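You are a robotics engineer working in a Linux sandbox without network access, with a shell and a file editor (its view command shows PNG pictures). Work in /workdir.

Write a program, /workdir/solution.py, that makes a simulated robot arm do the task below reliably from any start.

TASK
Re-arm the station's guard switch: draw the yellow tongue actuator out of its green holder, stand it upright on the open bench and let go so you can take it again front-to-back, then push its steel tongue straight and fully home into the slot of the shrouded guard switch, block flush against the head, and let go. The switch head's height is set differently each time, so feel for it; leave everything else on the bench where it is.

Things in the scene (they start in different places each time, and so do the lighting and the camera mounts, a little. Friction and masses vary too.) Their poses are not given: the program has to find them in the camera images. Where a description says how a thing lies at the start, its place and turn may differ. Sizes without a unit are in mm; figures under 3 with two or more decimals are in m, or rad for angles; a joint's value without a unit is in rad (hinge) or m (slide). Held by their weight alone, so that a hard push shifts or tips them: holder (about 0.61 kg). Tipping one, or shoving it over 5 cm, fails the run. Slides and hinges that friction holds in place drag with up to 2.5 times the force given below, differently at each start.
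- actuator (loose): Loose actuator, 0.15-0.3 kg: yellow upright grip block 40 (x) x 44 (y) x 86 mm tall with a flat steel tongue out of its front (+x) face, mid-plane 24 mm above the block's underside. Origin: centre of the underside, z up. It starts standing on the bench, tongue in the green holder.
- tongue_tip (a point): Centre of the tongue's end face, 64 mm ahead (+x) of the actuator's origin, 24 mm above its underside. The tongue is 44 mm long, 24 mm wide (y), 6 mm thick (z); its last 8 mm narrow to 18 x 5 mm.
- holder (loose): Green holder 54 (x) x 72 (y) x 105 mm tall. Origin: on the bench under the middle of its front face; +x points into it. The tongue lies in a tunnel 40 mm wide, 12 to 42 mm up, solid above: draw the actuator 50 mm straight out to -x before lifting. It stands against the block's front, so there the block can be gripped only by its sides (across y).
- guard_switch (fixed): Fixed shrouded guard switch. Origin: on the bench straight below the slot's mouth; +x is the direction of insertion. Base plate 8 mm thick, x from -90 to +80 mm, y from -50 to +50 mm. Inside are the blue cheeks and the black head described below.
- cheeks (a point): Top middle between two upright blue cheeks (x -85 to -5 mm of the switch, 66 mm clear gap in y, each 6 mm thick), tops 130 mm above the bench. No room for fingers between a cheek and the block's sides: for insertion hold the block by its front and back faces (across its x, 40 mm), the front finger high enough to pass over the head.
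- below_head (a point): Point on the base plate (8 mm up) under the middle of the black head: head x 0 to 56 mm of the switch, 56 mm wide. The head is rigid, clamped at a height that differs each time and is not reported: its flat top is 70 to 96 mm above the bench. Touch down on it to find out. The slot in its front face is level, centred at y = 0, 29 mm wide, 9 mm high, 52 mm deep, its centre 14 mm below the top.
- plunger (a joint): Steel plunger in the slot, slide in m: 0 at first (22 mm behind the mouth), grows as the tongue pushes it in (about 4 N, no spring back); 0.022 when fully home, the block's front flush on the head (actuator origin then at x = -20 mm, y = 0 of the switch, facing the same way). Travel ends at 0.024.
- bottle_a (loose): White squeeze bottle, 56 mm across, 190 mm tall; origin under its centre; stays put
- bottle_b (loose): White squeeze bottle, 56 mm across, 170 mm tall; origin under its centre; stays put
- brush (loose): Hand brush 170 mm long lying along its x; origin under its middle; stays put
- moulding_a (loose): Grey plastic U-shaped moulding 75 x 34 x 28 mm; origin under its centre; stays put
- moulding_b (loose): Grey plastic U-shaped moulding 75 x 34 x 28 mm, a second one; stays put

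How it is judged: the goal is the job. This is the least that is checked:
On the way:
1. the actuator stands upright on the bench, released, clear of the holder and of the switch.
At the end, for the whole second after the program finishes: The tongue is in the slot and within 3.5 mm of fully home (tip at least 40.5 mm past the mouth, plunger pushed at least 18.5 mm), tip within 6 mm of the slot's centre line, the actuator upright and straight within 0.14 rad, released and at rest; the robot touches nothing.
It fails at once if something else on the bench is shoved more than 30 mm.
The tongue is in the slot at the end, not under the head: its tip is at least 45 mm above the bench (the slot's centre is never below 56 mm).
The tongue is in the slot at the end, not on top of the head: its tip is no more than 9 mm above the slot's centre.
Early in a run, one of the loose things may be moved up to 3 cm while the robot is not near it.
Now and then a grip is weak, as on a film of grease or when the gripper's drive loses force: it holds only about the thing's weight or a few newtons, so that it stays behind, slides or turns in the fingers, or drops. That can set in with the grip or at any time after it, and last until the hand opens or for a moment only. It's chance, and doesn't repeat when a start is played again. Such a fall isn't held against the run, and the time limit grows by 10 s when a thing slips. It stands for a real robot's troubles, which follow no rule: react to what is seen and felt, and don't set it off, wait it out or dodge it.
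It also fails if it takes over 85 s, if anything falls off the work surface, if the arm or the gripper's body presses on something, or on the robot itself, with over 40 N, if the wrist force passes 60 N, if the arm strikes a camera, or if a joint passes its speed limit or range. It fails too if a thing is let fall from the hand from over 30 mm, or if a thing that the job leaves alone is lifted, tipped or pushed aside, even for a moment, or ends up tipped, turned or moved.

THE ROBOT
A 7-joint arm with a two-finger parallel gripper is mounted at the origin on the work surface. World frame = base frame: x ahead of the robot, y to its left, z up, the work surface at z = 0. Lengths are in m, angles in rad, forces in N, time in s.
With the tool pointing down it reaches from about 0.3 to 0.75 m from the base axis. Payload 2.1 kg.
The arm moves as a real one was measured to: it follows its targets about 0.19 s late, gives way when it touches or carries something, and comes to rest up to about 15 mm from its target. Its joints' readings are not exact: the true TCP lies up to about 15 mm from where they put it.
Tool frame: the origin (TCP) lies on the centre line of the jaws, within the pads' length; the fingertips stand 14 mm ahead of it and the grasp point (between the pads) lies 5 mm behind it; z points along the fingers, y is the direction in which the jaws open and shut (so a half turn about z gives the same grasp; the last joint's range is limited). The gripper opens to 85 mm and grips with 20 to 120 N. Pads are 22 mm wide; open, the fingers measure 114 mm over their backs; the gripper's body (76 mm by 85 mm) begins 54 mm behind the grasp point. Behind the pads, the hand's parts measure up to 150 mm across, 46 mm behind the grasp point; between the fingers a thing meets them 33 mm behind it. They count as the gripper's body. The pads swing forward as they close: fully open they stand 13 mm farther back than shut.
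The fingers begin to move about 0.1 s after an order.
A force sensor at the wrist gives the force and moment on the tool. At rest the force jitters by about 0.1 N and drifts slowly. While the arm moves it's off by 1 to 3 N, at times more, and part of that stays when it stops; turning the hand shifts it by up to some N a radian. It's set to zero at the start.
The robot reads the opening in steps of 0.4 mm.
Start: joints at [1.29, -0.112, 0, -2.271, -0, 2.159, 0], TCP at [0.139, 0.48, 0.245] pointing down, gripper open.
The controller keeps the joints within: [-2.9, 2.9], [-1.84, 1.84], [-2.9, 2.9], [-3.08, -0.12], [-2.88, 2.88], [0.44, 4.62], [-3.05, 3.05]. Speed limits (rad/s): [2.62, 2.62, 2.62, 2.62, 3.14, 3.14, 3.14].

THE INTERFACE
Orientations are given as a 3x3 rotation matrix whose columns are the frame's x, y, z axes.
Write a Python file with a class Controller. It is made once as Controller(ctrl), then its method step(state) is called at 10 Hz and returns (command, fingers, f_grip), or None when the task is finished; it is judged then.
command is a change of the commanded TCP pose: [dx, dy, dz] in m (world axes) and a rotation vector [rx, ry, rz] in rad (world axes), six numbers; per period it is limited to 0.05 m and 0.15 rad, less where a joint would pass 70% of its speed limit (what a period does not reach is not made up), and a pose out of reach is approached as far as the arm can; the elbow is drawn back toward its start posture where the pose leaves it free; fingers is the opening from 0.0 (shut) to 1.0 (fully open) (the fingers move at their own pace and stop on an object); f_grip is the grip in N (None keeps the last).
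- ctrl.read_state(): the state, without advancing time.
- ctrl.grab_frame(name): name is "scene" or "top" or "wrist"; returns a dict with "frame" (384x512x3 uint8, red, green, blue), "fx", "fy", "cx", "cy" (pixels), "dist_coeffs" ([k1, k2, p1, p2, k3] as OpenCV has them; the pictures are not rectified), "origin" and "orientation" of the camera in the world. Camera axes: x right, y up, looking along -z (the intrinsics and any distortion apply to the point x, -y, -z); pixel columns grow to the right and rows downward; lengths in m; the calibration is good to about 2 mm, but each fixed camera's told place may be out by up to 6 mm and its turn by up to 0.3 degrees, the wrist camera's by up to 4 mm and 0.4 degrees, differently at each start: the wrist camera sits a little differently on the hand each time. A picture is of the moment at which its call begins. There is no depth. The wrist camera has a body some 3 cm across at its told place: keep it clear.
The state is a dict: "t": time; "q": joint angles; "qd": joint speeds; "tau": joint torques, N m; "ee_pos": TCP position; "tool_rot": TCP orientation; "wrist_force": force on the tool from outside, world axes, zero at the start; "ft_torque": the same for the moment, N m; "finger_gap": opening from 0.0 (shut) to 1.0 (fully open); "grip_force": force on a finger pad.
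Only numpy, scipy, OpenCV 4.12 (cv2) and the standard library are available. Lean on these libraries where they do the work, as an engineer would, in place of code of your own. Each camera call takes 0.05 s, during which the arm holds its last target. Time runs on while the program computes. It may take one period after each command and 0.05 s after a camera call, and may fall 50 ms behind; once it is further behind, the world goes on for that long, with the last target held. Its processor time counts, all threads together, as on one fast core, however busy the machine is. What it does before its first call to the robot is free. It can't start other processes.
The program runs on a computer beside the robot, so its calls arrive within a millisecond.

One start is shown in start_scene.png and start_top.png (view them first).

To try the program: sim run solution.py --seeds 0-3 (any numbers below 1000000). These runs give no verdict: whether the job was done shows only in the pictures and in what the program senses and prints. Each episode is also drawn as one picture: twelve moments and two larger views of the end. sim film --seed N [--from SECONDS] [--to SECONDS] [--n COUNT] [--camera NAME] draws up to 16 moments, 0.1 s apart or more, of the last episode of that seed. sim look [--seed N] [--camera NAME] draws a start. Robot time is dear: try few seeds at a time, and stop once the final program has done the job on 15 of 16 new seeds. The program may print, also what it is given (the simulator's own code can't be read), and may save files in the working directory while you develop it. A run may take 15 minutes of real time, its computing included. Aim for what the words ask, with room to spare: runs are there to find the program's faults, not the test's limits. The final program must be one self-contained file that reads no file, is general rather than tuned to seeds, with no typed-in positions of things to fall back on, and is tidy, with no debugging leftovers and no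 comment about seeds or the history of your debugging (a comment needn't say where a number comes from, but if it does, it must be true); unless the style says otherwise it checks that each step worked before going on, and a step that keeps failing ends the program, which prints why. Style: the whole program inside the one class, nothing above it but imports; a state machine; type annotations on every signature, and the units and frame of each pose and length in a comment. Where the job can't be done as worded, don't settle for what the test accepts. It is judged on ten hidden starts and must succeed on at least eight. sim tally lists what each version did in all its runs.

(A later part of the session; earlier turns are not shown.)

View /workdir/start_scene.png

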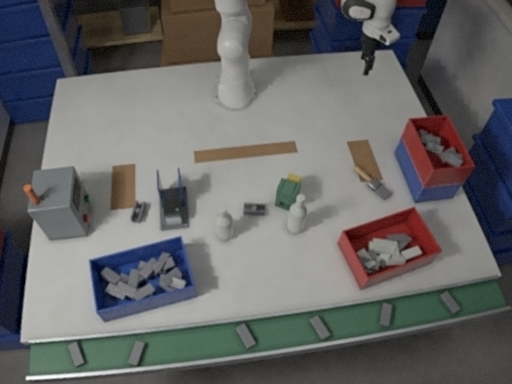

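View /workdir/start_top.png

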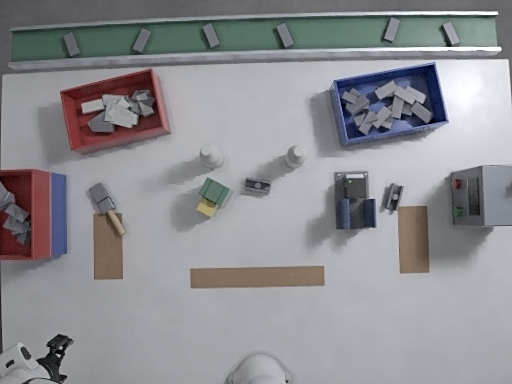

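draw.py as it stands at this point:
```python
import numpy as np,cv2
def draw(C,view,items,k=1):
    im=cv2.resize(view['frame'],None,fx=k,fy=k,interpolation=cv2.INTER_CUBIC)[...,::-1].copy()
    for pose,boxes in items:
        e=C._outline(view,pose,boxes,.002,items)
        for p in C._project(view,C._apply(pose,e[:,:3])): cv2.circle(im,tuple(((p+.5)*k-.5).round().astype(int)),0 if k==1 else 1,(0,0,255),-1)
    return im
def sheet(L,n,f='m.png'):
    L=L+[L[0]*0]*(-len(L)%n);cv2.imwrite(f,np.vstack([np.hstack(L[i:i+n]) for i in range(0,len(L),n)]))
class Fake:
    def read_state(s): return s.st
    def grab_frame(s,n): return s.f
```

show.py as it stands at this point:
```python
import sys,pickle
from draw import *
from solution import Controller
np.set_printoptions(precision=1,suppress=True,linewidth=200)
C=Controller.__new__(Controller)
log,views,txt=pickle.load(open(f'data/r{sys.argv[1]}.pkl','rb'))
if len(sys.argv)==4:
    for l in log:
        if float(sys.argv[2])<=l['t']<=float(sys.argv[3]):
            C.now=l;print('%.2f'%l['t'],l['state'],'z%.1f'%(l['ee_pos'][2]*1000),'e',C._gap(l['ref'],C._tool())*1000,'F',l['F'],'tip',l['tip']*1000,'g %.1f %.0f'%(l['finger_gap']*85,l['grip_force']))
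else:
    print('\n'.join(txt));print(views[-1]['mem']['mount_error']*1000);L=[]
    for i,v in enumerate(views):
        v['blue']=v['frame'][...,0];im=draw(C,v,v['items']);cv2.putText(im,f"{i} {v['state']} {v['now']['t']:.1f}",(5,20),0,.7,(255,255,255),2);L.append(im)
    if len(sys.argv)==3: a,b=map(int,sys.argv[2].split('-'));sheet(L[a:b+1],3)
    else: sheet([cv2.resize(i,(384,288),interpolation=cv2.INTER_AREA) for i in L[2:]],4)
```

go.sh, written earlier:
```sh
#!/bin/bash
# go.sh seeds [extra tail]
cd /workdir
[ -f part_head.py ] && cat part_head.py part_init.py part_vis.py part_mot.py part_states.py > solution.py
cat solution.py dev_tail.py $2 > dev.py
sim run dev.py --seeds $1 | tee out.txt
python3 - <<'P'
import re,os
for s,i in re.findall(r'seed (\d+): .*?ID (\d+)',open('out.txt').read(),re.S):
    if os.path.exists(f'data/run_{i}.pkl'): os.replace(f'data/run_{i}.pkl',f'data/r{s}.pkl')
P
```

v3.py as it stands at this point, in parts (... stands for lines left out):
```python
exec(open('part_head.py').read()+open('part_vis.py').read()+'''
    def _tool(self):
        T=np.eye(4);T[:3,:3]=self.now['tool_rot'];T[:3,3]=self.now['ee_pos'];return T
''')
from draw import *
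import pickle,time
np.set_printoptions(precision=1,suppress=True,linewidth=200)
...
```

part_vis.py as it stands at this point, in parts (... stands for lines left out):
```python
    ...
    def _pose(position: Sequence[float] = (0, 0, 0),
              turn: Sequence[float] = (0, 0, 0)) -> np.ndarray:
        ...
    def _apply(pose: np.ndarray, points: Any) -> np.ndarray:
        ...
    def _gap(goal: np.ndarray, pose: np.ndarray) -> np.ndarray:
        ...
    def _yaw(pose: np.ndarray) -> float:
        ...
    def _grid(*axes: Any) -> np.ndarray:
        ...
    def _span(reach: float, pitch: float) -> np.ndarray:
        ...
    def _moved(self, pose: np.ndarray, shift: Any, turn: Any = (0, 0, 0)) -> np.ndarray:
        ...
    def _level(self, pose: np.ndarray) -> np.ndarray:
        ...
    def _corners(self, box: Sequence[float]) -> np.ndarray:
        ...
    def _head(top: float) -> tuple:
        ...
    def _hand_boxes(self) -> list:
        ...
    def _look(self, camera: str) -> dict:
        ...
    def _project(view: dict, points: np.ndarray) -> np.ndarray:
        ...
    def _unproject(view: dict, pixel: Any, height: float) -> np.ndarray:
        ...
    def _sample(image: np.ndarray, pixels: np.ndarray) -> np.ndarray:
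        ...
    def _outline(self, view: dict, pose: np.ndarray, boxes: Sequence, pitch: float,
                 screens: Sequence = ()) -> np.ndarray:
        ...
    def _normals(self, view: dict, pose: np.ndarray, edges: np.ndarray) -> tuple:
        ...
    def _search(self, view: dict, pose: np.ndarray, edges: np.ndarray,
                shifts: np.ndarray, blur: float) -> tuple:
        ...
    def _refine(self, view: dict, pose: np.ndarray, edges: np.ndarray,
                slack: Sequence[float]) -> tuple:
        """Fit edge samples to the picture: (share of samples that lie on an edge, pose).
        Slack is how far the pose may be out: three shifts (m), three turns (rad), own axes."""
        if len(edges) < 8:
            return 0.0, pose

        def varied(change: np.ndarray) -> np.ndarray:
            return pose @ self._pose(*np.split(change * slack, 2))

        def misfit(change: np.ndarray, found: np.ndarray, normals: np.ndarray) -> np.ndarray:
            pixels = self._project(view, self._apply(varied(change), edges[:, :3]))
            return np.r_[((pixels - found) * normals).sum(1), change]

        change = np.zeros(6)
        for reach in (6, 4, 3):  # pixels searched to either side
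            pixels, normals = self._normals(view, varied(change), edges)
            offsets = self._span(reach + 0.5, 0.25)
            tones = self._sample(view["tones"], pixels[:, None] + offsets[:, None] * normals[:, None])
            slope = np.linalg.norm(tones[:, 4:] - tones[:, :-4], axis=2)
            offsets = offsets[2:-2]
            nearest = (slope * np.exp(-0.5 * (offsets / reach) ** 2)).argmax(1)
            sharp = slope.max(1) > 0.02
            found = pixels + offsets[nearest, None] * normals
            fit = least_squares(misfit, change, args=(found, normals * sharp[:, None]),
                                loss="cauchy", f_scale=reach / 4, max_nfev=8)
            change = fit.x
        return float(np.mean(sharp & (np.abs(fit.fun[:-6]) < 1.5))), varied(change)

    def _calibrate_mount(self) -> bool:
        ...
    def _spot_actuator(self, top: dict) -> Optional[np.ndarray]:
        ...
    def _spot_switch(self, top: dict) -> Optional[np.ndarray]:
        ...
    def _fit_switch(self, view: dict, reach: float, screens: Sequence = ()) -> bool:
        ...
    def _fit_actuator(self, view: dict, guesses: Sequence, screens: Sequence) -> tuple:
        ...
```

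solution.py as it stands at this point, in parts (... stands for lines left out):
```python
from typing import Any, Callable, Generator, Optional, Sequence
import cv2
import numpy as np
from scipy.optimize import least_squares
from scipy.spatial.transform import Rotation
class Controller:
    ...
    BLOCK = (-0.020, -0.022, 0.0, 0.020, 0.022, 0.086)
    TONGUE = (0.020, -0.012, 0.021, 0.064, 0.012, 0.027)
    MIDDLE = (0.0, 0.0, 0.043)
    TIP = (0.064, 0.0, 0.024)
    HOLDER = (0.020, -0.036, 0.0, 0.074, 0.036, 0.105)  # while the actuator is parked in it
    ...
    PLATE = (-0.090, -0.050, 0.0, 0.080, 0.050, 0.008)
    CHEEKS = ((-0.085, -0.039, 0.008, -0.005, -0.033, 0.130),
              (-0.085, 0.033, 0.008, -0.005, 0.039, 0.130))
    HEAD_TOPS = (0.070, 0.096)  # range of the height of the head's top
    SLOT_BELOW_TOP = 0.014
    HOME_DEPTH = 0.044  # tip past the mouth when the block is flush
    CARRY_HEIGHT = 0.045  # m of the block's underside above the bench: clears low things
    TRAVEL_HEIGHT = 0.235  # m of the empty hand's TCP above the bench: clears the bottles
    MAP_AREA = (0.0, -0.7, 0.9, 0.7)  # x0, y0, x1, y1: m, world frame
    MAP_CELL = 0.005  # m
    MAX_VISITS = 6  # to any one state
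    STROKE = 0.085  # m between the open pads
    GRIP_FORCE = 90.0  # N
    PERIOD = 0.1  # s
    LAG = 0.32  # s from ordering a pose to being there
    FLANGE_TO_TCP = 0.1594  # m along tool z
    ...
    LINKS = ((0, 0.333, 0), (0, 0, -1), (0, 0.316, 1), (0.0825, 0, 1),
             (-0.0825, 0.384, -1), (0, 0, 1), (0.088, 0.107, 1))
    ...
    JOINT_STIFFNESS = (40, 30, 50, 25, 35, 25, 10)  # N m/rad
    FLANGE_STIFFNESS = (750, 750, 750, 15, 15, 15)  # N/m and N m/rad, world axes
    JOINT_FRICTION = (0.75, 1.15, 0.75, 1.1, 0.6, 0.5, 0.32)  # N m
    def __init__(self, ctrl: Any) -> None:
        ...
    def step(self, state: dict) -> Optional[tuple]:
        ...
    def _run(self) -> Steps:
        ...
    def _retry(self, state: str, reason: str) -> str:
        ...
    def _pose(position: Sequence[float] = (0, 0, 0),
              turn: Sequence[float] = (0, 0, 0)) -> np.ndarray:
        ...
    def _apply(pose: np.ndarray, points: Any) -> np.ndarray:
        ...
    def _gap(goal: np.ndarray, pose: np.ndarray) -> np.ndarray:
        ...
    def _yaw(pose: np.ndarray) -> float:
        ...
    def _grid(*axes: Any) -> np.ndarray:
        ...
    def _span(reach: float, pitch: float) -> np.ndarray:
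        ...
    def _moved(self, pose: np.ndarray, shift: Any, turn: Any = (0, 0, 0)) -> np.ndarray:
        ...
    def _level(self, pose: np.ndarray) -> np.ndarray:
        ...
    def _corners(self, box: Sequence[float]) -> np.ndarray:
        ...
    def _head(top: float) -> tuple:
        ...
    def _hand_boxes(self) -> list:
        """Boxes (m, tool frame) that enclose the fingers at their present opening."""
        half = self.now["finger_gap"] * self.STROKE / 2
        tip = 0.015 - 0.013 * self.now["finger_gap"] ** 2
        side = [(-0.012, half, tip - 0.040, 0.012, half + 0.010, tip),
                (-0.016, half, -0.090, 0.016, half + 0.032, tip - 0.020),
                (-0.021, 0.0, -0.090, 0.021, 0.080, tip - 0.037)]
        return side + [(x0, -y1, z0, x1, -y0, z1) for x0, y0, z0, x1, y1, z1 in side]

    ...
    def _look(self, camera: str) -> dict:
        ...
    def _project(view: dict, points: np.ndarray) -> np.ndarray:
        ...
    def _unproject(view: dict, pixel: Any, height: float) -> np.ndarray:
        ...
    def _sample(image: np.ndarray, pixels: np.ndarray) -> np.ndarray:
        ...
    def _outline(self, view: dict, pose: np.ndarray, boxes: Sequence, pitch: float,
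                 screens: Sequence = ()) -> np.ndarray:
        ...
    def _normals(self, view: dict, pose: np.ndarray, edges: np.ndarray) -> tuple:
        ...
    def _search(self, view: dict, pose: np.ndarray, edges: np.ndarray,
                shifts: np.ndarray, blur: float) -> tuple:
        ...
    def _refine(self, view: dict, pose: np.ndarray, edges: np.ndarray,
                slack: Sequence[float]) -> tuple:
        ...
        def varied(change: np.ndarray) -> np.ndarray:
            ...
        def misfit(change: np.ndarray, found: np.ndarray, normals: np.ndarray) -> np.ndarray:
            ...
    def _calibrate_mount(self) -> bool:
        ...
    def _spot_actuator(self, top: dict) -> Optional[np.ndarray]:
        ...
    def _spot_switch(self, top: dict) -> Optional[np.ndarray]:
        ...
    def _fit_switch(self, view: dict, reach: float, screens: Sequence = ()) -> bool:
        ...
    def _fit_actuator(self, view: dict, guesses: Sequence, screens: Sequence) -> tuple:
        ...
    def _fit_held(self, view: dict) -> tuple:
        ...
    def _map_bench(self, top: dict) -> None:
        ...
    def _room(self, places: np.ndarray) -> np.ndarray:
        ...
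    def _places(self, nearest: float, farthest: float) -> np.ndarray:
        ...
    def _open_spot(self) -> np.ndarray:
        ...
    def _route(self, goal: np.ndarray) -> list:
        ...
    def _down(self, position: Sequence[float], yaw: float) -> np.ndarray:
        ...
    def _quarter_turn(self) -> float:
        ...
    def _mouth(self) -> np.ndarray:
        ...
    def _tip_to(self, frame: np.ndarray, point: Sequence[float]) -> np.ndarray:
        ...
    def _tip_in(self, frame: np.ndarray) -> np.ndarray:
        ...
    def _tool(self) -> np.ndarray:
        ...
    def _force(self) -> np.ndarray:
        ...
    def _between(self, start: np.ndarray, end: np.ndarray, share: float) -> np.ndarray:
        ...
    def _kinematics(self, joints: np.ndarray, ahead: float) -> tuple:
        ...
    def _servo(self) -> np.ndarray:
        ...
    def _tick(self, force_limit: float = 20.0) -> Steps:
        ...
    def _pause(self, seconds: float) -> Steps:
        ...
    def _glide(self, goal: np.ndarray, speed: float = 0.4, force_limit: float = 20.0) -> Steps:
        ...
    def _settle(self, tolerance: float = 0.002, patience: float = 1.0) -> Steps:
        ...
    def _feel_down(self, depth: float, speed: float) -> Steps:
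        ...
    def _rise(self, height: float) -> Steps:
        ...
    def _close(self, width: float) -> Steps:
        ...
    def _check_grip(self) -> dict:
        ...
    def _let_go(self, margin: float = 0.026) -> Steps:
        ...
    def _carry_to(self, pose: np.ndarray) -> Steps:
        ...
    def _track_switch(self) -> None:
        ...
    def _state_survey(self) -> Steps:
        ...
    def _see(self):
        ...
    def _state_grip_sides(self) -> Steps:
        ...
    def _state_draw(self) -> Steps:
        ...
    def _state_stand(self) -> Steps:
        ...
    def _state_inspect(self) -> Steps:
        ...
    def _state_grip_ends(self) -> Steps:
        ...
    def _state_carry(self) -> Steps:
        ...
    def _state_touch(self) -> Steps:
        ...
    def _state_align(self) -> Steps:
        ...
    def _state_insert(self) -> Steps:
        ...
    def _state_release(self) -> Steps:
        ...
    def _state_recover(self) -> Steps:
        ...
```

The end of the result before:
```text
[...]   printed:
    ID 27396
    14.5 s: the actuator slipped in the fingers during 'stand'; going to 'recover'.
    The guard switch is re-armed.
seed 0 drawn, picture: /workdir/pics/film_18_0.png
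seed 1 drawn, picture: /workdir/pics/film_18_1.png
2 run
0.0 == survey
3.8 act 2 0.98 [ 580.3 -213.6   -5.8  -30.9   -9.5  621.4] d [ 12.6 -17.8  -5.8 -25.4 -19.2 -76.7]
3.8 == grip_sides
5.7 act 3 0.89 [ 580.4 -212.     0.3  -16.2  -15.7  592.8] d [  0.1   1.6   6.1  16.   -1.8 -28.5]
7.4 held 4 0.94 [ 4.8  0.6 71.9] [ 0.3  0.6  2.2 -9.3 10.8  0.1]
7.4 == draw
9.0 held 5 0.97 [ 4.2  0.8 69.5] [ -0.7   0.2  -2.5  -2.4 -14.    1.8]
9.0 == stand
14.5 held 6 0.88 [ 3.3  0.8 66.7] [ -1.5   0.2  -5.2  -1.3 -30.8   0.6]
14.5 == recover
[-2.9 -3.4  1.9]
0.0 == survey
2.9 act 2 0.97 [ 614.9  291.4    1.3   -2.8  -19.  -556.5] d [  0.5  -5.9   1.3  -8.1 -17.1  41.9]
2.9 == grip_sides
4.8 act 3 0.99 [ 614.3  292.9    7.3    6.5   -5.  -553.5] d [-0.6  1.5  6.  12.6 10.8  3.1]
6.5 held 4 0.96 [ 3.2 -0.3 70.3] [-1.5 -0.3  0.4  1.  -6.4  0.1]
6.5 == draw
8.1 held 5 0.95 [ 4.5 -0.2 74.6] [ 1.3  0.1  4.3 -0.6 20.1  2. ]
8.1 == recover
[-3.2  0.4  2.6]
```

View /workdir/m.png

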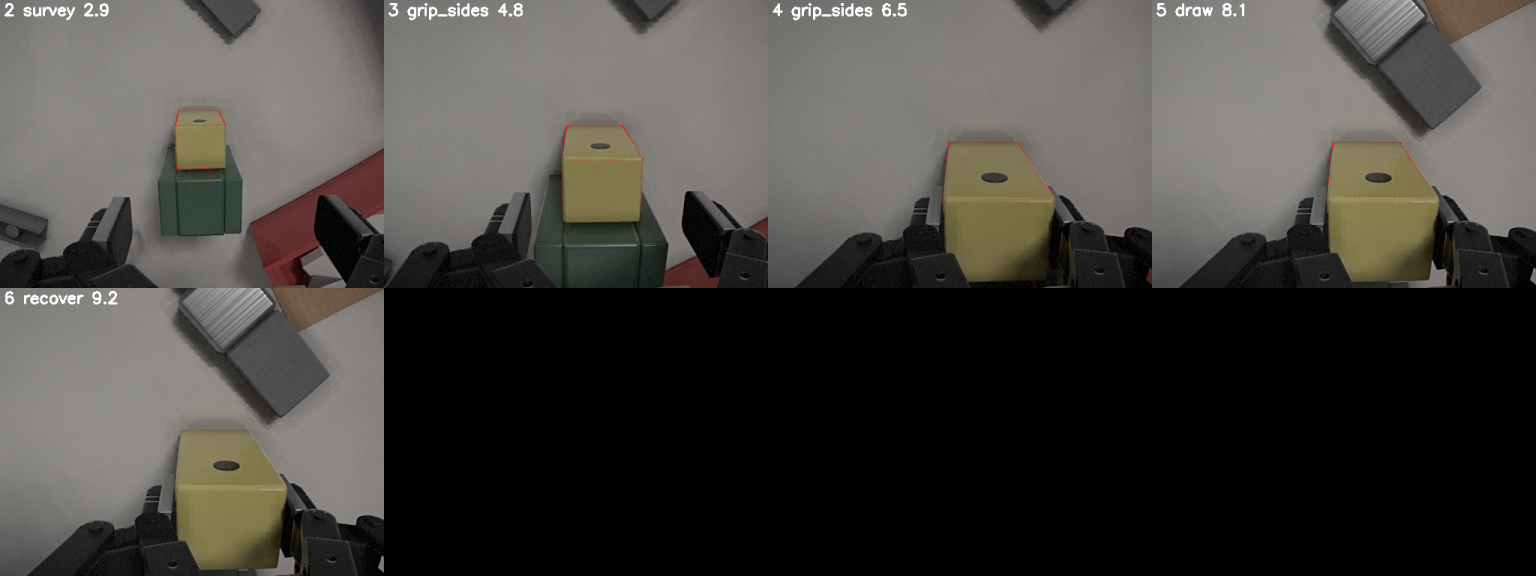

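```bash
cd /workdir; python3 - <<'E'
s=open('part_vis.py').read()
s=s.replace('''self.STROKE / 2
''','''self.STROKE / 2 + 0.002
''').replace("(-0.021, 0.0, -0.090","(-0.021, min(half, 0.030), -0.090")
open('part_vis.py','w').write(s)
E
cat part_head.py part_init.py part_vis.py part_mot.py part_states.py > solution.py
cat > rep.py <<'E'
import sys,pickle
from draw import *
from solution import Controller
np.set_printoptions(precision=1,suppress=True,linewidth=200)
def load(seed): return pickle.load(open(f'data/r{seed}.pkl','rb'))
def at(v):
    C=Controller.__new__(Controller);C.__dict__.update(v['mem']);C.mount_error=np.zeros(3);C.ctrl=F=Fake();F.st=v['now'];F.f=v
    return C,C._look(v['name'])
E
python3 - <<'E'
from rep import *
L=[]
for s in(0,1):
    for v in load(s)[1][4:7]:
        C,w=at(v);q,h=C._fit_held(w);print(q,C._gap(h,C._down((0,0,0),0))*1000);L.append(draw(C,w,[(w['tool']@h,[C.BLOCK])],2)[330:,380:860])
sheet(L,3)
E
python3 show.py 1 2 15
```

View /workdir/m.png

```text
0.9146341463414634 [ 3.7 -0.4 71.6 -0.4 21.5  1. ]
0.9523809523809523 [ 4.   0.1 72.5 -7.9 20.7  1.2]
0.9397590361445783 [ 4.   0.1 72.4 -7.1 21.4  1.2]
0.9047619047619048 [  3.3   1.1  66.2 -20.    4.1   2.1]
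0.8842105263157894 [  3.6   1.4  67.  -16.9  10.3  30.2]
0.8421052631578947 [  3.7   1.   67.3 -16.4  10.9   2. ]
2.08 survey z241.6 e [ 57.2 -92.8  -2.4 -11.    8.2 -82.6] F [1.4 1.2 0.1] tip [0. 0. 0.] g 84.9 0
2.18 survey z241.2 e [ 61.5 -91.7  -2.5 -14.4   8.  -83.3] F [ 0.9  1.  -0.9] tip [0. 0. 0.] g 84.9 0
2.28 survey z242.7 e [ 64.1 -91.   -4.4 -17.6   9.9 -82.6] F [1.1 0.3 1.4] tip [0. 0. 0.] g 84.9 0
2.38 survey z243.8 e [ 64.7 -90.   -6.  -18.9   9.6 -81.2] F [0.  0.4 1. ] tip [0. 0. 0.] g 84.9 0
2.48 survey z244.1 e [ 63.1 -86.7  -6.8 -13.6  13.4 -80.9] F [ 0.8  0.2 -0.6] tip [0. 0. 0.] g 84.9 0
2.58 survey z243.5 e [ 62.  -83.   -6.7 -12.1  11.3 -77.5] F [ 0.1  1.1 -0.2] tip [0. 0. 0.] g 84.9 0
2.68 survey z243.0 e [ 60.2 -79.3  -6.6 -15.5   8.9 -72.4] F [-0.1 -1.3  1. ] tip [0. 0. 0.] g 84.9 0
2.78 survey z242.7 e [ 57.2 -74.4  -6.6 -16.6   8.2 -66.4] F [-0.3  0.   2.1] tip [0. 0. 0.] g 84.9 0
2.88 survey z242.4 e [ 53.2 -68.5  -6.6 -15.7   7.9 -60.2] F [-0.9  0.4  0.4] tip [0. 0. 0.] g 84.9 0
2.98 survey z242.0 e [ 47.6 -61.5  -6.5 -12.4  10.  -53.4] F [-1.1 -0.4 -0.3] tip [0. 0. 0.] g 84.9 0
3.08 survey z241.2 e [ 40.6 -53.2  -5.9  -6.7  13.7 -46.3] F [-0.5 -0.5 -1. ] tip [0. 0. 0.] g 84.9 0
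3.18 survey z239.6 e [ 33.4 -43.   -4.5   2.9  13.9 -38.8] F [-0.2 -0.7 -0.2] tip [0. 0. 0.] g 84.9 0
3.28 survey z237.9 e [ 26.7 -32.6  -2.8   9.8   8.3 -30.8] F [ 0.3 -0.  -0.5] tip [0. 0. 0.] g 84.9 0
3.38 survey z236.2 e [ 18.6 -22.1  -1.2  13.8   3.2 -22.6] F [-0.1 -1.5 -0.4] tip [0. 0. 0.] g 84.9 0
3.48 survey z234.4 e [ 11.  -12.9   0.6  15.7  -1.2 -15.3] F [ 0.3 -0.4 -0.3] tip [0. 0. 0.] g 84.9 0
3.58 survey z232.7 e [  5.4  -7.1   2.3  15.9  -4.7 -10.7] F [-0.4 -0.6 -0.8] tip [0. 0. 0.] g 84.9 0
3.68 survey z231.3 e [ 1.7 -4.3  3.7 14.4 -7.  -8.2] F [-0.3 -0.3 -0.7] tip [0. 0. 0.] g 84.9 0
3.78 grip_sides z230.8 e [-0.  -3.9  0.2 11.8 -7.5 -9.3] F [-0.   0.2 -0.3] tip [0. 0. 0.] g 84.9 0
3.93 grip_sides z231.4 e [ -0.2  -4.7 -11.    7.   -5.  -14.8] F [-0.8  0.1 -0.1] tip [0. 0. 0.] g 84.9 0
4.03 grip_sides z230.6 e [  1.6  -6.6 -25.7   3.8  -5.1 -23.5] F [-0.5  0.1 -0.1] tip [0. 0. 0.] g 73.0 0
4.13 grip_sides z228.1 e [  3.5  -9.2 -41.4  -0.5  -4.  -32.9] F [-0.3  0.3  0.9] tip [0. 0. 0.] g 71.8 0
4.23 grip_sides z220.7 e [  4.6 -10.9 -53.2  -3.3   0.9 -39.3] F [-0.1 -0.5  0.6] tip [0. 0. 0.] g 71.8 0
4.33 grip_sides z207.1 e [  5.5 -11.7 -57.9  -4.8   4.1 -41.7] F [-0.7 -0.4  1.6] tip [0. 0. 0.] g 71.8 0
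4.43 grip_sides z188.9 e [  6.  -11.3 -55.1  -4.9   4.4 -40. ] F [-0.4 -0.4  1.1] tip [0. 0. 0.] g 71.8 0
4.53 grip_sides z168.7 e [  6.   -9.9 -45.6  -4.2   2.4 -34.8] F [0.3 0.1 0.4] tip [0. 0. 0.] g 71.8 0
4.63 grip_sides z149.3 e [  5.1  -7.5 -30.1  -2.9  -0.9 -26. ] F [ 1.6 -0.1 -0.2] tip [0. 0. 0.] g 71.8 0
4.73 grip_sides z132.7 e [  4.9  -4.9 -13.5  -1.4  -5.9 -16.6] F [ 0.1 -0.1  0.1] tip [0. 0. 0.] g 71.8 0
4.83 grip_sides z121.7 e [  5.   -2.7  -2.5   0.3 -12.9 -10.3] F [-0.4 -0.1 -0.9] tip [0. 0. 0.] g 71.8 0
4.93 grip_sides z118.0 e [  4.2  -2.    1.1  -1.7 -15.4  -6.2] F [-0.6 -0.3 -0.8] tip [0. 0. 0.] g 71.8 0
5.03 grip_sides z119.4 e [  1.9  -1.8  -0.2  -4.2 -10.3  -3. ] F [-0.8 -0.3  0.3] tip [0. 0. 0.] g 71.8 0
5.13 grip_sides z120.9 e [-0.8 -1.4 -1.8 -6.3 -3.9 -0.4] F [0.1 0.  0.4] tip [0. 0. 0.] g 71.8 0
5.23 grip_sides z121.3 e [-2.2 -1.1 -2.1 -7.1  1.4  1.5] F [-0.4  0.5  0.1] tip [0. 0. 0.] g 71.8 0
5.33 grip_sides z120.9 e [-2.9 -0.5 -1.7 -6.1  4.1  2.5] F [-0.8  0.1  0. ] tip [0. 0. 0.] g 71.8 0
5.43 grip_sides z120.2 e [-2.9 -0.1 -1.  -4.7  4.6  2.6] F [-0.3 -0.1 -0.1] tip [0. 0. 0.] g 71.8 0
5.53 grip_sides z119.6 e [-2.5  0.1 -0.4 -3.7  3.8  2.6] F [-0.3 -0.1  0.4] tip [0. 0. 0.] g 71.8 0
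5.63 grip_sides z119.2 e [-2.   0.  -0.1 -2.9  2.9  2.2] F [-0.3  0.2  0.1] tip [0. 0. 0.] g 71.8 0
5.73 grip_sides z119.2 e [-1.6  0.1 -2.8 -2.3  2.3  0.2] F [-0.6  0.1  0.1] tip [0. 0. 0.] g 71.8 0
5.88 grip_sides z119.3 e [ -1.1   0.2 -10.1  -1.8   1.8  -4.4] F [-0.7 -0.   0.1] tip [0. 0. 0.] g 71.8 0
5.98 grip_sides z118.9 e [ -1.1   0.6 -19.3  -1.2   2.   -9.5] F [-0.9 -0.4  0.2] tip [0. 0. 0.] g 71.8 0
6.08 grip_sides z116.9 e [ -0.8   0.7 -27.9  -1.    3.6 -13.2] F [ 0.1 -0.5  0.8] tip [0. 0. 0.] g 71.8 0
6.18 grip_sides z111.7 e [ -0.4   0.2 -32.5  -1.9   6.  -14.6] F [-0.5  0.   0.9] tip [0. 0. 0.] g 71.8 0
6.28 grip_sides z103.0 e [  0.1  -0.3 -30.9  -2.4   7.  -13.6] F [-0.3 -0.1  0.3] tip [0. 0. 0.] g 71.8 0
6.38 grip_sides z92.3 e [  0.9  -0.4 -23.   -1.7   5.6 -10.1] F [-1.1  0.2 -0.3] tip [0. 0. 0.] g 71.8 0
6.48 grip_sides z81.6 e [  1.6  -0.6 -12.3  -0.5   2.3  -6. ] F [-0.2 -0.4 -0.8] tip [0. 0. 0.] g 71.8 0
6.58 grip_sides z73.2 e [ 2.6 -1.  -3.9 -0.7 -3.4 -3.7] F [-1.  -0.  -0.2] tip [0. 0. 0.] g 71.8 0
6.68 grip_sides z69.0 e [ 2.7 -1.2  0.3 -2.  -8.6 -2.5] F [-1.  -0.4 -0.5] tip [0. 0. 0.] g 71.8 0
6.78 grip_sides z68.4 e [ 1.2 -0.8  0.9 -2.1 -7.8 -2. ] F [-0.8  0.  -0.3] tip [0. 0. 0.] g 71.8 0
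6.88 grip_sides z69.4 e [-0.2 -0.2 -0.1 -1.4 -5.  -1.3] F [0. 0. 0.] tip [0. 0. 0.] g 71.8 0
6.98 grip_sides z69.8 e [-1.2  0.6 -0.5 -0.2 -1.3 -0.4] F [-0.3 -0.3 -0.4] tip [0. 0. 0.] g 71.8 0
7.08 grip_sides z69.8 e [-1.8  1.1 -0.5  0.7  1.7  0.1] F [-0.1 -0.3  0.3] tip [0. 0. 0.] g 59.2 0
7.18 grip_sides z69.6 e [-1.7  0.7 -0.3  0.2  2.4  0.3] F [-1.1  0.4  0.4] tip [0. 0. 0.] g 44.2 1
7.28 grip_sides z71.4 e [-2.1  1.  -2.   1.6  5.3  0.4] F [ 0.  -0.7 -1.4] tip [0. 0. 0.] g 43.0 93
7.38 draw z70.1 e [-1.6 -0.3 -0.7  0.6  2.9  0.3] F [-0.5 -0.3 -0.8] tip [ 231.9 -503.8   23.5] g 43.0 93
7.53 draw z70.0 e [-3.9 -2.1 -0.5  0.7  2.6  0.2] F [ 0.  -0.3  0.1] tip [ 231.6 -503.8   23.4] g 43.0 93
7.63 draw z70.0 e [-7.8 -4.7 -0.3  0.5  2.7 -0.3] F [-0.   0.1  0.6] tip [ 231.6 -503.7   23.4] g 43.0 93
7.73 draw z70.0 e [-12.6  -7.9  -0.    0.3   3.7  -1.8] F [0.5 0.3 0.9] tip [ 231.4 -503.8   23.5] g 43.0 93
7.83 draw z70.0 e [-16.8 -10.5   0.3   0.2   4.6  -1.5] F [0.3 0.8 1.2] tip [ 230.1 -505.2   23.5] g 43.0 93
7.93 draw z70.0 e [-19.7 -12.    0.7   0.5   4.4  -0.2] F [0.6 0.2 1.1] tip [ 227.2 -508.3   23.5] g 43.0 93
8.03 draw z69.9 e [-21.1 -12.2   1.1   0.8   3.7   0.9] F [0.2 0.9 0.4] tip [ 222.7 -512.8   23.4] g 43.0 93
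8.13 draw z69.9 e [-21.2 -11.6   1.5   0.9   2.7   1.8] F [0.8 0.4 0.3] tip [ 217.2 -518.2   23.3] g 43.0 93
8.23 draw z69.8 e [-20.3 -10.7   1.8   0.7   1.7   2.3] F [ 0.2  0.6 -0.5] tip [ 211.  -523.7   23.2] g 43.0 93
8.33 draw z69.8 e [-18.4  -9.5   2.2   0.5   0.6   2.5] F [-0.1 -0.2 -0.1] tip [ 204.7 -528.9   23. ] g 43.0 93
8.43 draw z69.7 e [-15.7  -8.    2.4   0.2  -0.5   2.6] F [ 0.4  0.2 -0.4] tip [ 198.4 -533.6   22.9] g 43.0 93
8.53 draw z69.7 e [-12.1  -6.4   2.6  -0.2  -1.6   2.5] F [-0.3 -0.1 -0.8] tip [ 192.6 -537.6   22.9] g 43.0 93
8.63 draw z69.7 e [-7.6 -4.3  2.6 -0.6 -2.7  2.2] F [-0.2  0.1 -1. ] tip [ 187.4 -540.8   22.8] g 43.0 93
8.73 draw z69.7 e [-3.3 -2.6  2.6 -1.1 -3.7  1.8] F [ 0.2 -0.5 -1.8] tip [ 183.3 -542.9   22.8] g 43.0 93
8.83 draw z69.7 e [-0.3 -1.6  2.6 -1.4 -4.6  1.6] F [-0.2 -0.5 -1.6] tip [ 180.3 -544.2   22.8] g 43.0 93
8.93 draw z69.7 e [ 1.2 -1.4  2.6 -1.6 -5.3  2. ] F [-0.6 -0.2 -2.2] tip [ 178.8 -544.5   22.8] g 43.0 93
9.03 stand z69.9 e [ 1.6 -1.7  5.7 -1.4 -5.1  1.4] F [-0.1 -0.5 -2.1] tip [ 178.4 -544.3   23. ] g 43.0 93
9.18 stand z70.4 e [ 1.1 -2.1 13.6 -1.4 -4.2 -0.7] F [ 0.  -0.3 -1.9] tip [ 178.7 -543.7   23.5] g 43.0 93
9.28 stand z71.2 e [ 0.7 -2.1 23.6 -1.1 -2.8 -1.8] F [-0.   0.  -2.3] tip [ 179.2 -543.6   24.4] g 43.0 93
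9.38 stand z74.0 e [-0.1 -1.7 31.7  0.  -0.3 -2.7] F [-1.  -0.4 -2.7] tip [ 180.1 -543.9   27.2] g 43.0 93
9.48 stand z80.4 e [-0.8 -0.9 33.6 -0.2 -0.5 -3.2] F [-0.3  0.2 -3. ] tip [ 180.8 -544.6   33.7] g 43.0 93
9.58 stand z90.5 e [-1.5 -0.  26.8  0.2 -1.  -3.3] F [-0.3  0.6 -1.4] tip [ 181.6 -545.4   43.7] g 43.0 93
9.68 stand z102.1 e [-6.1 -0.3 15.2  0.9  0.4 -7. ] F [ 0.4 -0.8 -1.6] tip [ 182.4 -546.3   55.4] g 43.0 93
9.78 stand z112.2 e [-16.7  -3.    5.1   1.6   5.1 -17.6] F [-0.2 -0.6 -0.7] tip [ 183.1 -546.4   65.7] g 43.0 93
9.88 stand z118.2 e [-30.7  -6.2  -0.9   5.   13.  -30.6] F [ 0.8 -0.3 -1. ] tip [ 183.6 -547.5   72. ] g 43.0 93
9.98 stand z119.2 e [-40.1  -9.3  -1.9   5.7  10.4 -41. ] F [ 0.9  0.6 -1.9] tip [ 178.1 -549.6   72.9] g 43.0 93
10.08 stand z117.5 e [-43.  -10.7  -0.2   2.6   2.  -46. ] F [ 1.6  0.  -1.9] tip [ 167.3 -553.8   70.7] g 43.0 93
10.18 stand z115.5 e [-39.5  -9.3   1.8   0.4  -3.4 -41.1] F [ 0.1  0.5 -0.7] tip [ 154.6 -560.3   68.5] g 43.0 93
10.28 stand z114.3 e [-28.8  -5.3   3.   -0.6  -6.3 -28.7] F [ 0.9 -1.4 -1.7] tip [ 141.  -567.7   67.1] g 43.0 93
10.38 stand z114.2 e [-15.8  -0.2   3.1  -2.2  -6.9 -17. ] F [-0.2 -1.  -2. ] tip [ 128.5 -573.5   67.1] g 43.0 93
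10.48 stand z115.3 e [ -7.6   5.    2.1  -3.4  -5.8 -11.8] F [-0.2 -1.  -1.9] tip [ 119.4 -576.4   68.2] g 43.0 93
10.58 stand z116.9 e [ -5.1  10.2   0.4  -3.6  -3.3 -14.8] F [-0.5 -0.4 -2.1] tip [ 114.7 -576.1   69.9] g 43.0 93
10.68 stand z118.2 e [ -6.3  16.3  -0.9  -2.6  -1.2 -21.4] F [-0.6 -1.1 -1.7] tip [ 112.5 -574.3   71.4] g 43.0 93
10.78 stand z118.7 e [ -8.8  23.   -1.4  -1.   -0.6 -28.2] F [-0.1  0.3 -2.1] tip [ 110.8 -571.1   71.8] g 43.0 93
10.88 stand z118.2 e [-12.   29.2  -0.9  -0.3  -0.9 -34.9] F [-0.3 -0.9 -2.1] tip [ 108.7 -565.6   71.2] g 43.0 93
10.98 stand z117.2 e [-15.1  34.8   0.1  -0.3  -1.7 -41.7] F [ 0.1 -1.  -1.4] tip [ 105.8 -558.    70.2] g 43.0 93
11.08 stand z116.4 e [-18.   40.    0.9  -0.6  -2.6 -48. ] F [-1.3 -0.9 -0.8] tip [ 101.9 -548.5   69.2] g 43.0 93
11.18 stand z115.8 e [-20.7  44.7   1.5  -1.   -3.4 -53.9] F [-0.4 -0.5 -1.6] tip [  97.  -537.4   68.7] g 43.0 93
11.28 stand z115.6 e [-22.9  48.9   1.8  -1.5  -4.2 -59.3] F [ 0.   0.2 -1.7] tip [  91.1 -524.6   68.3] g 43.0 93
11.38 stand z115.6 e [-24.8  52.6   1.7  -2.   -4.7 -64.2] F [-0.2 -0.8 -1.5] tip [  84.3 -510.5   68.3] g 43.0 93
11.48 stand z115.8 e [-26.4  55.7   1.5  -2.5  -5.1 -68.6] F [-0.2 -0.4 -2.6] tip [  76.7 -494.9   68.4] g 43.0 93
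11.58 stand z116.0 e [-27.6  58.5   1.3  -2.   -6.  -73.2] F [-1.  -0.3 -1.8] tip [  68.2 -478.4   68.5] g 43.0 93
11.68 stand z116.3 e [-28.4  61.1   1.    0.1  -7.3 -78.2] F [-1.1 -1.5 -2.3] tip [  59.  -461.2   68.6] g 43.0 93
11.78 stand z116.5 e [-29.   63.3   0.8   2.4  -7.9 -82.3] F [ 0.8 -0.  -2.4] tip [  49.3 -443.2   68.7] g 43.0 93
11.88 stand z116.8 e [-29.6  64.4   0.5   1.9  -7.6 -84.7] F [-1.3  0.4 -0.6] tip [  39.3 -423.8   69. ] g 43.0 93
11.98 stand z117.1 e [-29.7  65.    0.2   1.2  -7.8 -86.3] F [ 0.5 -2.  -2.1] tip [  28.7 -403.8   69.2] g 43.0 93
12.08 stand z117.4 e [-29.7  65.3  -0.1   1.   -7.  -87.5] F [ 0.7 -0.  -3.8] tip [  17.9 -383.4   69.5] g 43.0 93
12.18 stand z117.7 e [-29.6  65.3  -0.4   1.3  -5.  -87.8] F [-0.6  0.1 -1.1] tip [   7.2 -363.    69.9] g 43.0 93
12.28 stand z118.0 e [-29.5  65.1  -0.7   2.1  -1.6 -87.8] F [-0.2 -0.4 -2.6] tip [  -3.6 -342.5   70.4] g 43.0 93
12.38 stand z118.2 e [-29.2  64.6  -0.9   3.1   3.  -87.1] F [ 0.1 -0.4 -2.5] tip [ -14.3 -322.2   70.8] g 43.0 93
12.48 stand z118.3 e [-28.3  64.   -0.9   3.4   6.2 -85.3] F [-1.5  0.2 -1.5] tip [ -25.4 -302.4   71. ] g 43.0 93
12.58 stand z118.5 e [-26.5  63.1  -1.2   3.5   5.2 -83.2] F [ 0.   0.5 -2. ] tip [ -37.5 -283.1   71.1] g 43.0 93
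12.68 stand z119.0 e [-24.9  62.1  -1.7   4.1   6.  -80.6] F [-0.9 -0.2 -1. ] tip [ -48.8 -264.3   71.7] g 43.0 93
12.78 stand z119.5 e [-23.4  60.7  -2.2   4.9   7.9 -77.5] F [-1.  -0.7 -1.2] tip [ -59.6 -246.2   72.3] g 43.0 93
12.88 stand z120.0 e [-21.9  58.9  -2.7   5.8  10.3 -74. ] F [ 0.  -0.3 -1.7] tip [ -70.  -228.7   72.9] g 43.0 93
12.98 stand z120.0 e [-20.2  57.1  -2.7   6.6  13.5 -69.9] F [-0.1 -1.  -0.9] tip [ -79.9 -212.3   73.1] g 43.0 93
13.08 stand z119.1 e [-18.2  55.6  -1.8   7.6  13.6 -65.2] F [-1.4  1.2 -2.3] tip [ -89.6 -197.6   72.2] g 43.0 93
13.18 stand z118.9 e [-17.2  53.1  -1.6   7.2  13.  -59.3] F [-0.5  0.8 -1.3] tip [ -97.6 -183.3   71.9] g 43.0 93
13.28 stand z119.1 e [-16.4  49.2  -1.8   5.9  12.9 -53.3] F [ 0.2  0.9 -2.1] tip [-104.7 -169.    72.1] g 43.0 93
13.38 stand z119.3 e [-15.   44.3  -2.    4.9  12.4 -47.2] F [-0.8  0.8 -2.6] tip [-111.7 -155.4   72.2] g 43.0 93
13.48 stand z119.3 e [-12.9  38.6  -2.    4.3  10.9 -40.9] F [-1.5 -0.7 -1.8] tip [-118.5 -143.    72.1] g 43.0 93
13.58 stand z119.3 e [-10.4  32.4  -2.    4.4   8.8 -34.1] F [-1.8 -0.1 -2. ] tip [-124.8 -132.3   71.9] g 43.0 93
13.68 stand z119.2 e [ -7.4  25.6  -1.9   3.5   5.8 -25.8] F [-0.1 -0.4 -2.3] tip [-130.4 -122.9   71.6] g 43.0 93
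13.78 stand z119.0 e [ -4.2  18.2  -1.7   2.2   2.  -16.7] F [-0.8 -0.2 -1.7] tip [-135.2 -115.3   71.1] g 43.0 93
13.88 stand z118.8 e [-1.3 11.7 -1.5  0.9 -2.1 -8.5] F [-0.4 -0.3 -1.8] tip [-138.9 -109.6   70.6] g 43.0 93
13.98 stand z118.4 e [ 0.5  7.4 -1.1  1.5 -5.4 -3.7] F [-0.7  0.4 -1.4] tip [-141.3 -105.9   70.1] g 43.0 93
14.08 stand z118.0 e [ 1.6  4.7 -0.7  1.2 -8.  -1.1] F [-0.5  0.2 -1.8] tip [-142.8 -103.5   69.4] g 43.0 93
14.18 stand z117.8 e [ 1.4  3.5 -0.4 -0.1 -9.3  0.8] F [-0.1 -0.2 -1.4] tip [-142.8 -102.4   69.1] g 43.0 93
14.28 stand z117.6 e [ 0.7  3.  -0.2 -0.9 -9.2  2.1] F [-0.7  0.  -1.6] tip [-142.1 -101.9   68.9] g 43.0 93
14.38 stand z117.3 e [ 0.1  2.6 -0.  -1.1 -8.4  2.8] F [-0.8 -0.2 -1.7] tip [-141.6 -101.5   68.8] g 43.0 93
14.48 recover z117.1 e [0. 0. 0. 0. 0. 0.] F [-0.9  0.2 -2.2] tip [-141.3 -101.    68.6] g 43.0 93
14.63 recover z117.0 e [ 0.1 -0.8  0.2  0.4  1.3 -0.4] F [-0.5  0.1 -1.9] tip [-141.5 -100.2   68.6] g 43.0 93
14.73 recover z117.0 e [ 0.4 -0.8  0.2 -0.1 -0.4 -0.1] F [-1.   0.3 -1.9] tip [-141.8 -100.2   68.4] g 43.0 93
14.83 recover z117.3 e [-0.3 -0.5 -0.1 -0.9 -1.   0.7] F [-0.6 -0.  -1.9] tip [-141.2 -100.5   68.7] g 43.0 93
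14.93 recover z117.4 e [-1.  -0.2 -0.3 -1.4  1.1  1. ] F [-0.8  0.1 -1.8] tip [-140.3 -100.7   69. ] g 43.0 93
```

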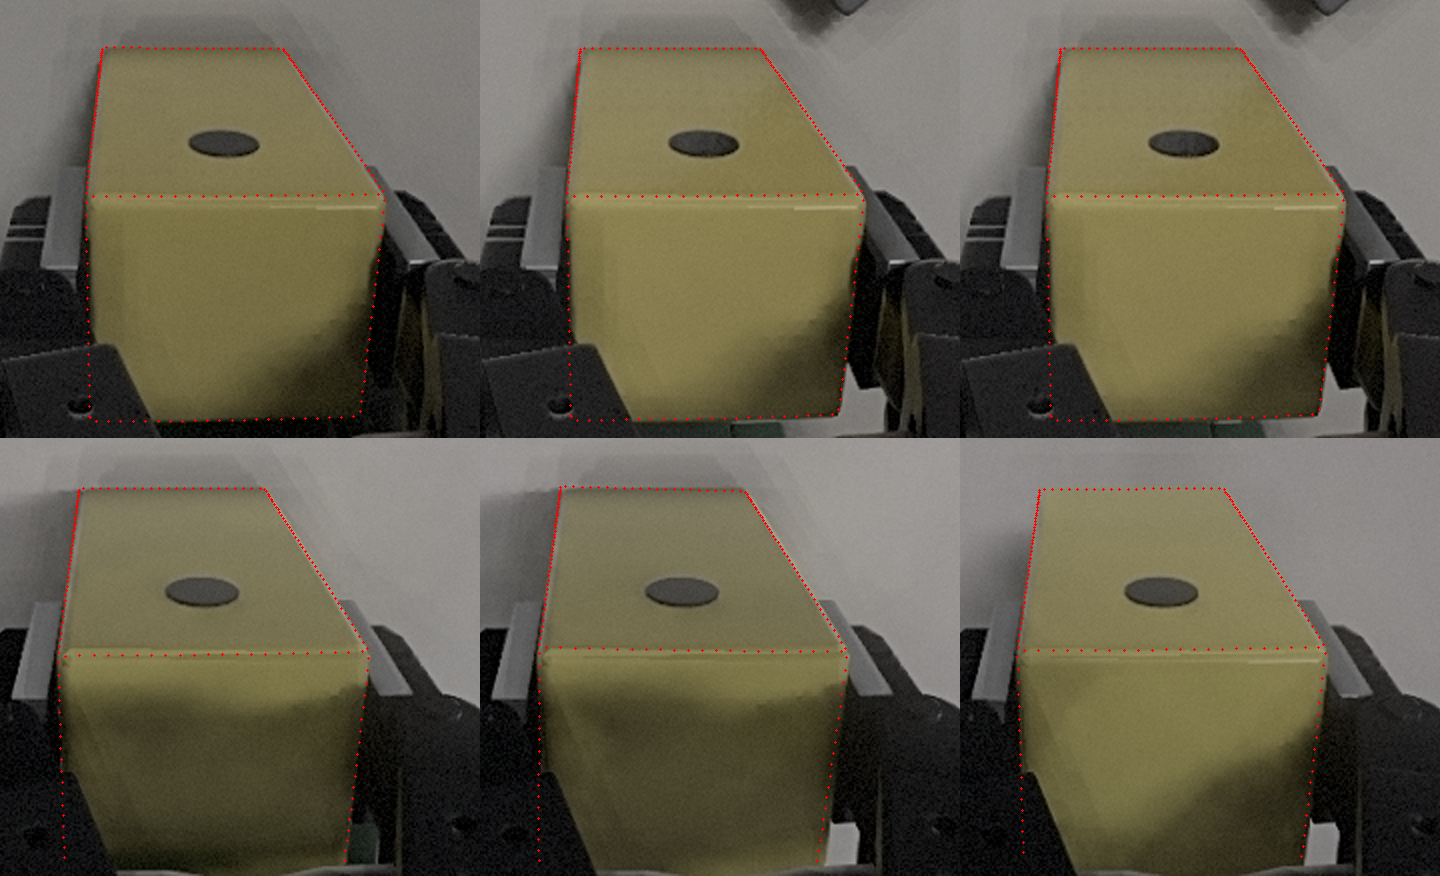

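```bash
cd /workdir; python3 - <<'E'
s=open('part_vis.py').read()
s=s.replace('''        def misfit(change: np.ndarray, found: np.ndarray, normals: np.ndarray) -> np.ndarray:
            pixels = self._project(view, self._apply(varied(change), edges[:, :3]))
            return np.r_[((pixels - found) * normals).sum(1), change]
''','''        def misfit(change: np.ndarray, found: np.ndarray, normals: np.ndarray, cap: float) -> np.ndarray:
            pixels = self._project(view, self._apply(varied(change), edges[:, :3]))
            return np.r_[cap * np.arctan(((pixels - found) * normals).sum(1) / cap), change]
''').replace('''            fit = least_squares(misfit, change, args=(found, normals * sharp[:, None]),
                                loss="cauchy", f_scale=reach / 4, max_nfev=8)
''','''            fit = least_squares(misfit, change, args=(found, normals * sharp[:, None], reach / 3), max_nfev=10)
''').replace("np.abs(fit.fun[:-6]) < 1.5","np.abs(fit.fun[:-6]) < 1.0")
open('part_vis.py','w').write(s)
E
./go.sh 0-1; python3 show.py 1; python3 show.py 0
```

View /workdir/m.png

```text
seed 0: ran (35.73 s, 0.28 s of it while the program computed)
  peaks (forces smoothed over 0.04 s; joint_speed as a share of its limit): {'wrist_N': 8.08, 'joint_speed': 0.3}
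  printed:
    ID 02456
    33.3 s: the actuator slipped in the fingers during 'align'; going to 'recover'.
    The guard switch is re-armed.
seed 1: ran (41.96 s, 0.31 s of it while the program computed)
  peaks (forces smoothed over 0.04 s; joint_speed as a share of its limit): {'wrist_N': 20.68, 'joint_speed': 0.39}
  printed:
    ID 27396
    39.6 s: the actuator slipped in the fingers during 'insert'; going to 'recover'.
    The guard switch is re-armed.
seed 0 drawn, picture: /workdir/pics/film_20_0.png
seed 1 drawn, picture: /workdir/pics/film_20_1.png
2 run
0.0 == survey
3.8 act 2 0.94 [ 579.8 -212.7   -6.3  -15.5   -5.9  644.7] d [ 12.2 -16.9  -6.3 -12.4 -10.7 -53.5]
3.8 == grip_sides
5.7 act 3 0.88 [ 579.9 -211.9    1.1  -17.6   -5.7  610.5] d [  0.    0.8   7.5  -1.9  -0.6 -34.2]
7.3 held 4 0.73 [ 3.6  0.5 66.3] [-1.   0.5 -3.6 -9.6  7.8 -1.3]
7.3 == draw
9.0 held 5 0.77 [ 3.8  0.8 66.5] [ 0.1  0.3  0.2 -3.9 -0.2 -0.1]
9.0 == stand
14.4 held 6 0.9 [ 4.   0.9 66.9] [ 0.4  0.4  0.7 -6.  -1.2 -0.6]
18.4 == inspect
20.6 sw 7 True 0.91 [ 463.7  336.8   75.6   12.1  -16.  -122.6] 83.0 
20.6 == grip_ends
23.0 act 8 0.89 [240.4 272.3  -2.   11.  -15.8 -95.4] d [ -1.2   1.7  -3.    8.3 -11.    6.2]
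25.2 held 9 0.87 [-0.4  0.2 65.1] [-0.2  0.2 -2.6 -5.3  2.5  2.9]
25.2 == carry
27.4 held 10 0.84 [-0.3  0.3 66. ] [ 0.1  0.1  0.9 -1.2 -2.8  3.2]
27.4 == touch
28.7 held 11 0.85 [-0.6  0.7 65.2] [-0.2  0.6  0.1 -6.2 -2.1  3.5]
28.7 sw 11 True 0.93 [ 463.1  334.6   74.5   10.   -18.9 -117.9] 74.0 [-48.4   3.2 100.2]
30.0 held 12 0.8 [-1.2  0.4 64.8] [-0.9  0.2 -0.2 -2.8 -7.8  0.9]
30.0 sw 12 True 0.93 [ 463.8  337.4   74.2    9.4  -18.1 -118.6] 84.0 [14.2 -1.  99.1]
31.6 felt-seen -1.39
31.6 == align
33.7 held 13 0.61 [-0.5  0.1 64.3] [-0.1 -0.1 -0.8  0.5 11.2  0.3]
33.7 sw 13 True 0.92 [ 463.4  336.3   74.6    9.6  -19.3 -119.2] 71.0 [-10.5   0.4   0.1]
34.6 held 14 0.58 [ 1.2  0.3 64. ] [ 1.6  0.1 -1.1 -0.6 28.6  1.4]
34.6 sw 14 True 0.91 [ 463.4  336.7   74.2    8.6  -18.9 -118.5] 83.0 [-4.6 -0.1 -0.1]
34.6 == insert
39.6 held 15 0.62 [ 7.8  0.3 62.7] [  8.2   0.2  -2.4  -2.1 101.9  -0.7]
39.6 == recover
[-2.9 -3.4  1.9]
0.0 == survey
2.9 act 2 0.98 [ 614.6  291.5    0.4   -2.1  -12.6 -554.2] d [  0.3  -5.8   0.4  -5.6 -11.3  44.2]
2.9 == grip_sides
4.8 act 3 0.88 [ 614.1  293.     6.8    7.6   -0.6 -550.7] d [-0.5  1.5  6.3 12.5  8.8  3.6]
6.5 held 4 0.89 [ 3.8 -0.3 70.6] [-0.7 -0.3  0.7 -1.1 24.   1.1]
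6.5 == draw
8.1 held 5 0.93 [ 4.1  0.3 71. ] [ 0.3  0.5  0.4 -6.3  2.1  1. ]
8.1 == stand
12.3 held 6 0.89 [ 4.3  0.1 71.3] [ 0.5  0.3  0.7 -3.9  1.9  2.1]
16.1 == inspect
18.3 sw 7 True 0.86 [ 482.  -215.9   74.   -21.7   -7.3  113.2] 76.0 
18.3 == grip_ends
20.7 act 8 0.86 [376.8 -46.1   1.7   4.6  -7.2 218. ] d [-0.5 -1.  -0.1  5.3 -2.2 15.5]
22.5 held 9 0.92 [-1.  -0.2 67.2] [-0.7 -0.2  0.1 -2.4 21.5 -2.6]
22.5 == carry
26.0 held 10 0.91 [-0.8 -0.5 67.9] [ 0.2 -0.2  0.8 -0.2 -0.4 -2.3]
26.0 == touch
27.8 held 11 0.82 [-0.9 -0.5 68.1] [ 0.1 -0.3  0.9 -1.6 -3.4 -3.9]
27.8 sw 11 True 0.95 [ 482.8 -219.3   74.4  -14.4   -6.1  101.9] 96.0 [-48.7   1.6  91.9]
29.6 held 12 0.72 [-0.   0.2 65.5] [ 1.   0.4 -1.7 -1.2 -2.3 -0.7]
29.6 sw 12 True 0.83 [ 483.1 -215.9   74.   -17.1   -4.9  112.2] 76.0 [14.3 -5.2 92.4]
31.2 felt-seen -1.84
31.2 == align
33.3 held 13 0.68 [ 6.3 -0.2 66.6] [ 7.3  0.  -0.6 -1.3 88.   0.5]
33.3 == recover
[-3.3  0.4  2.5]
```

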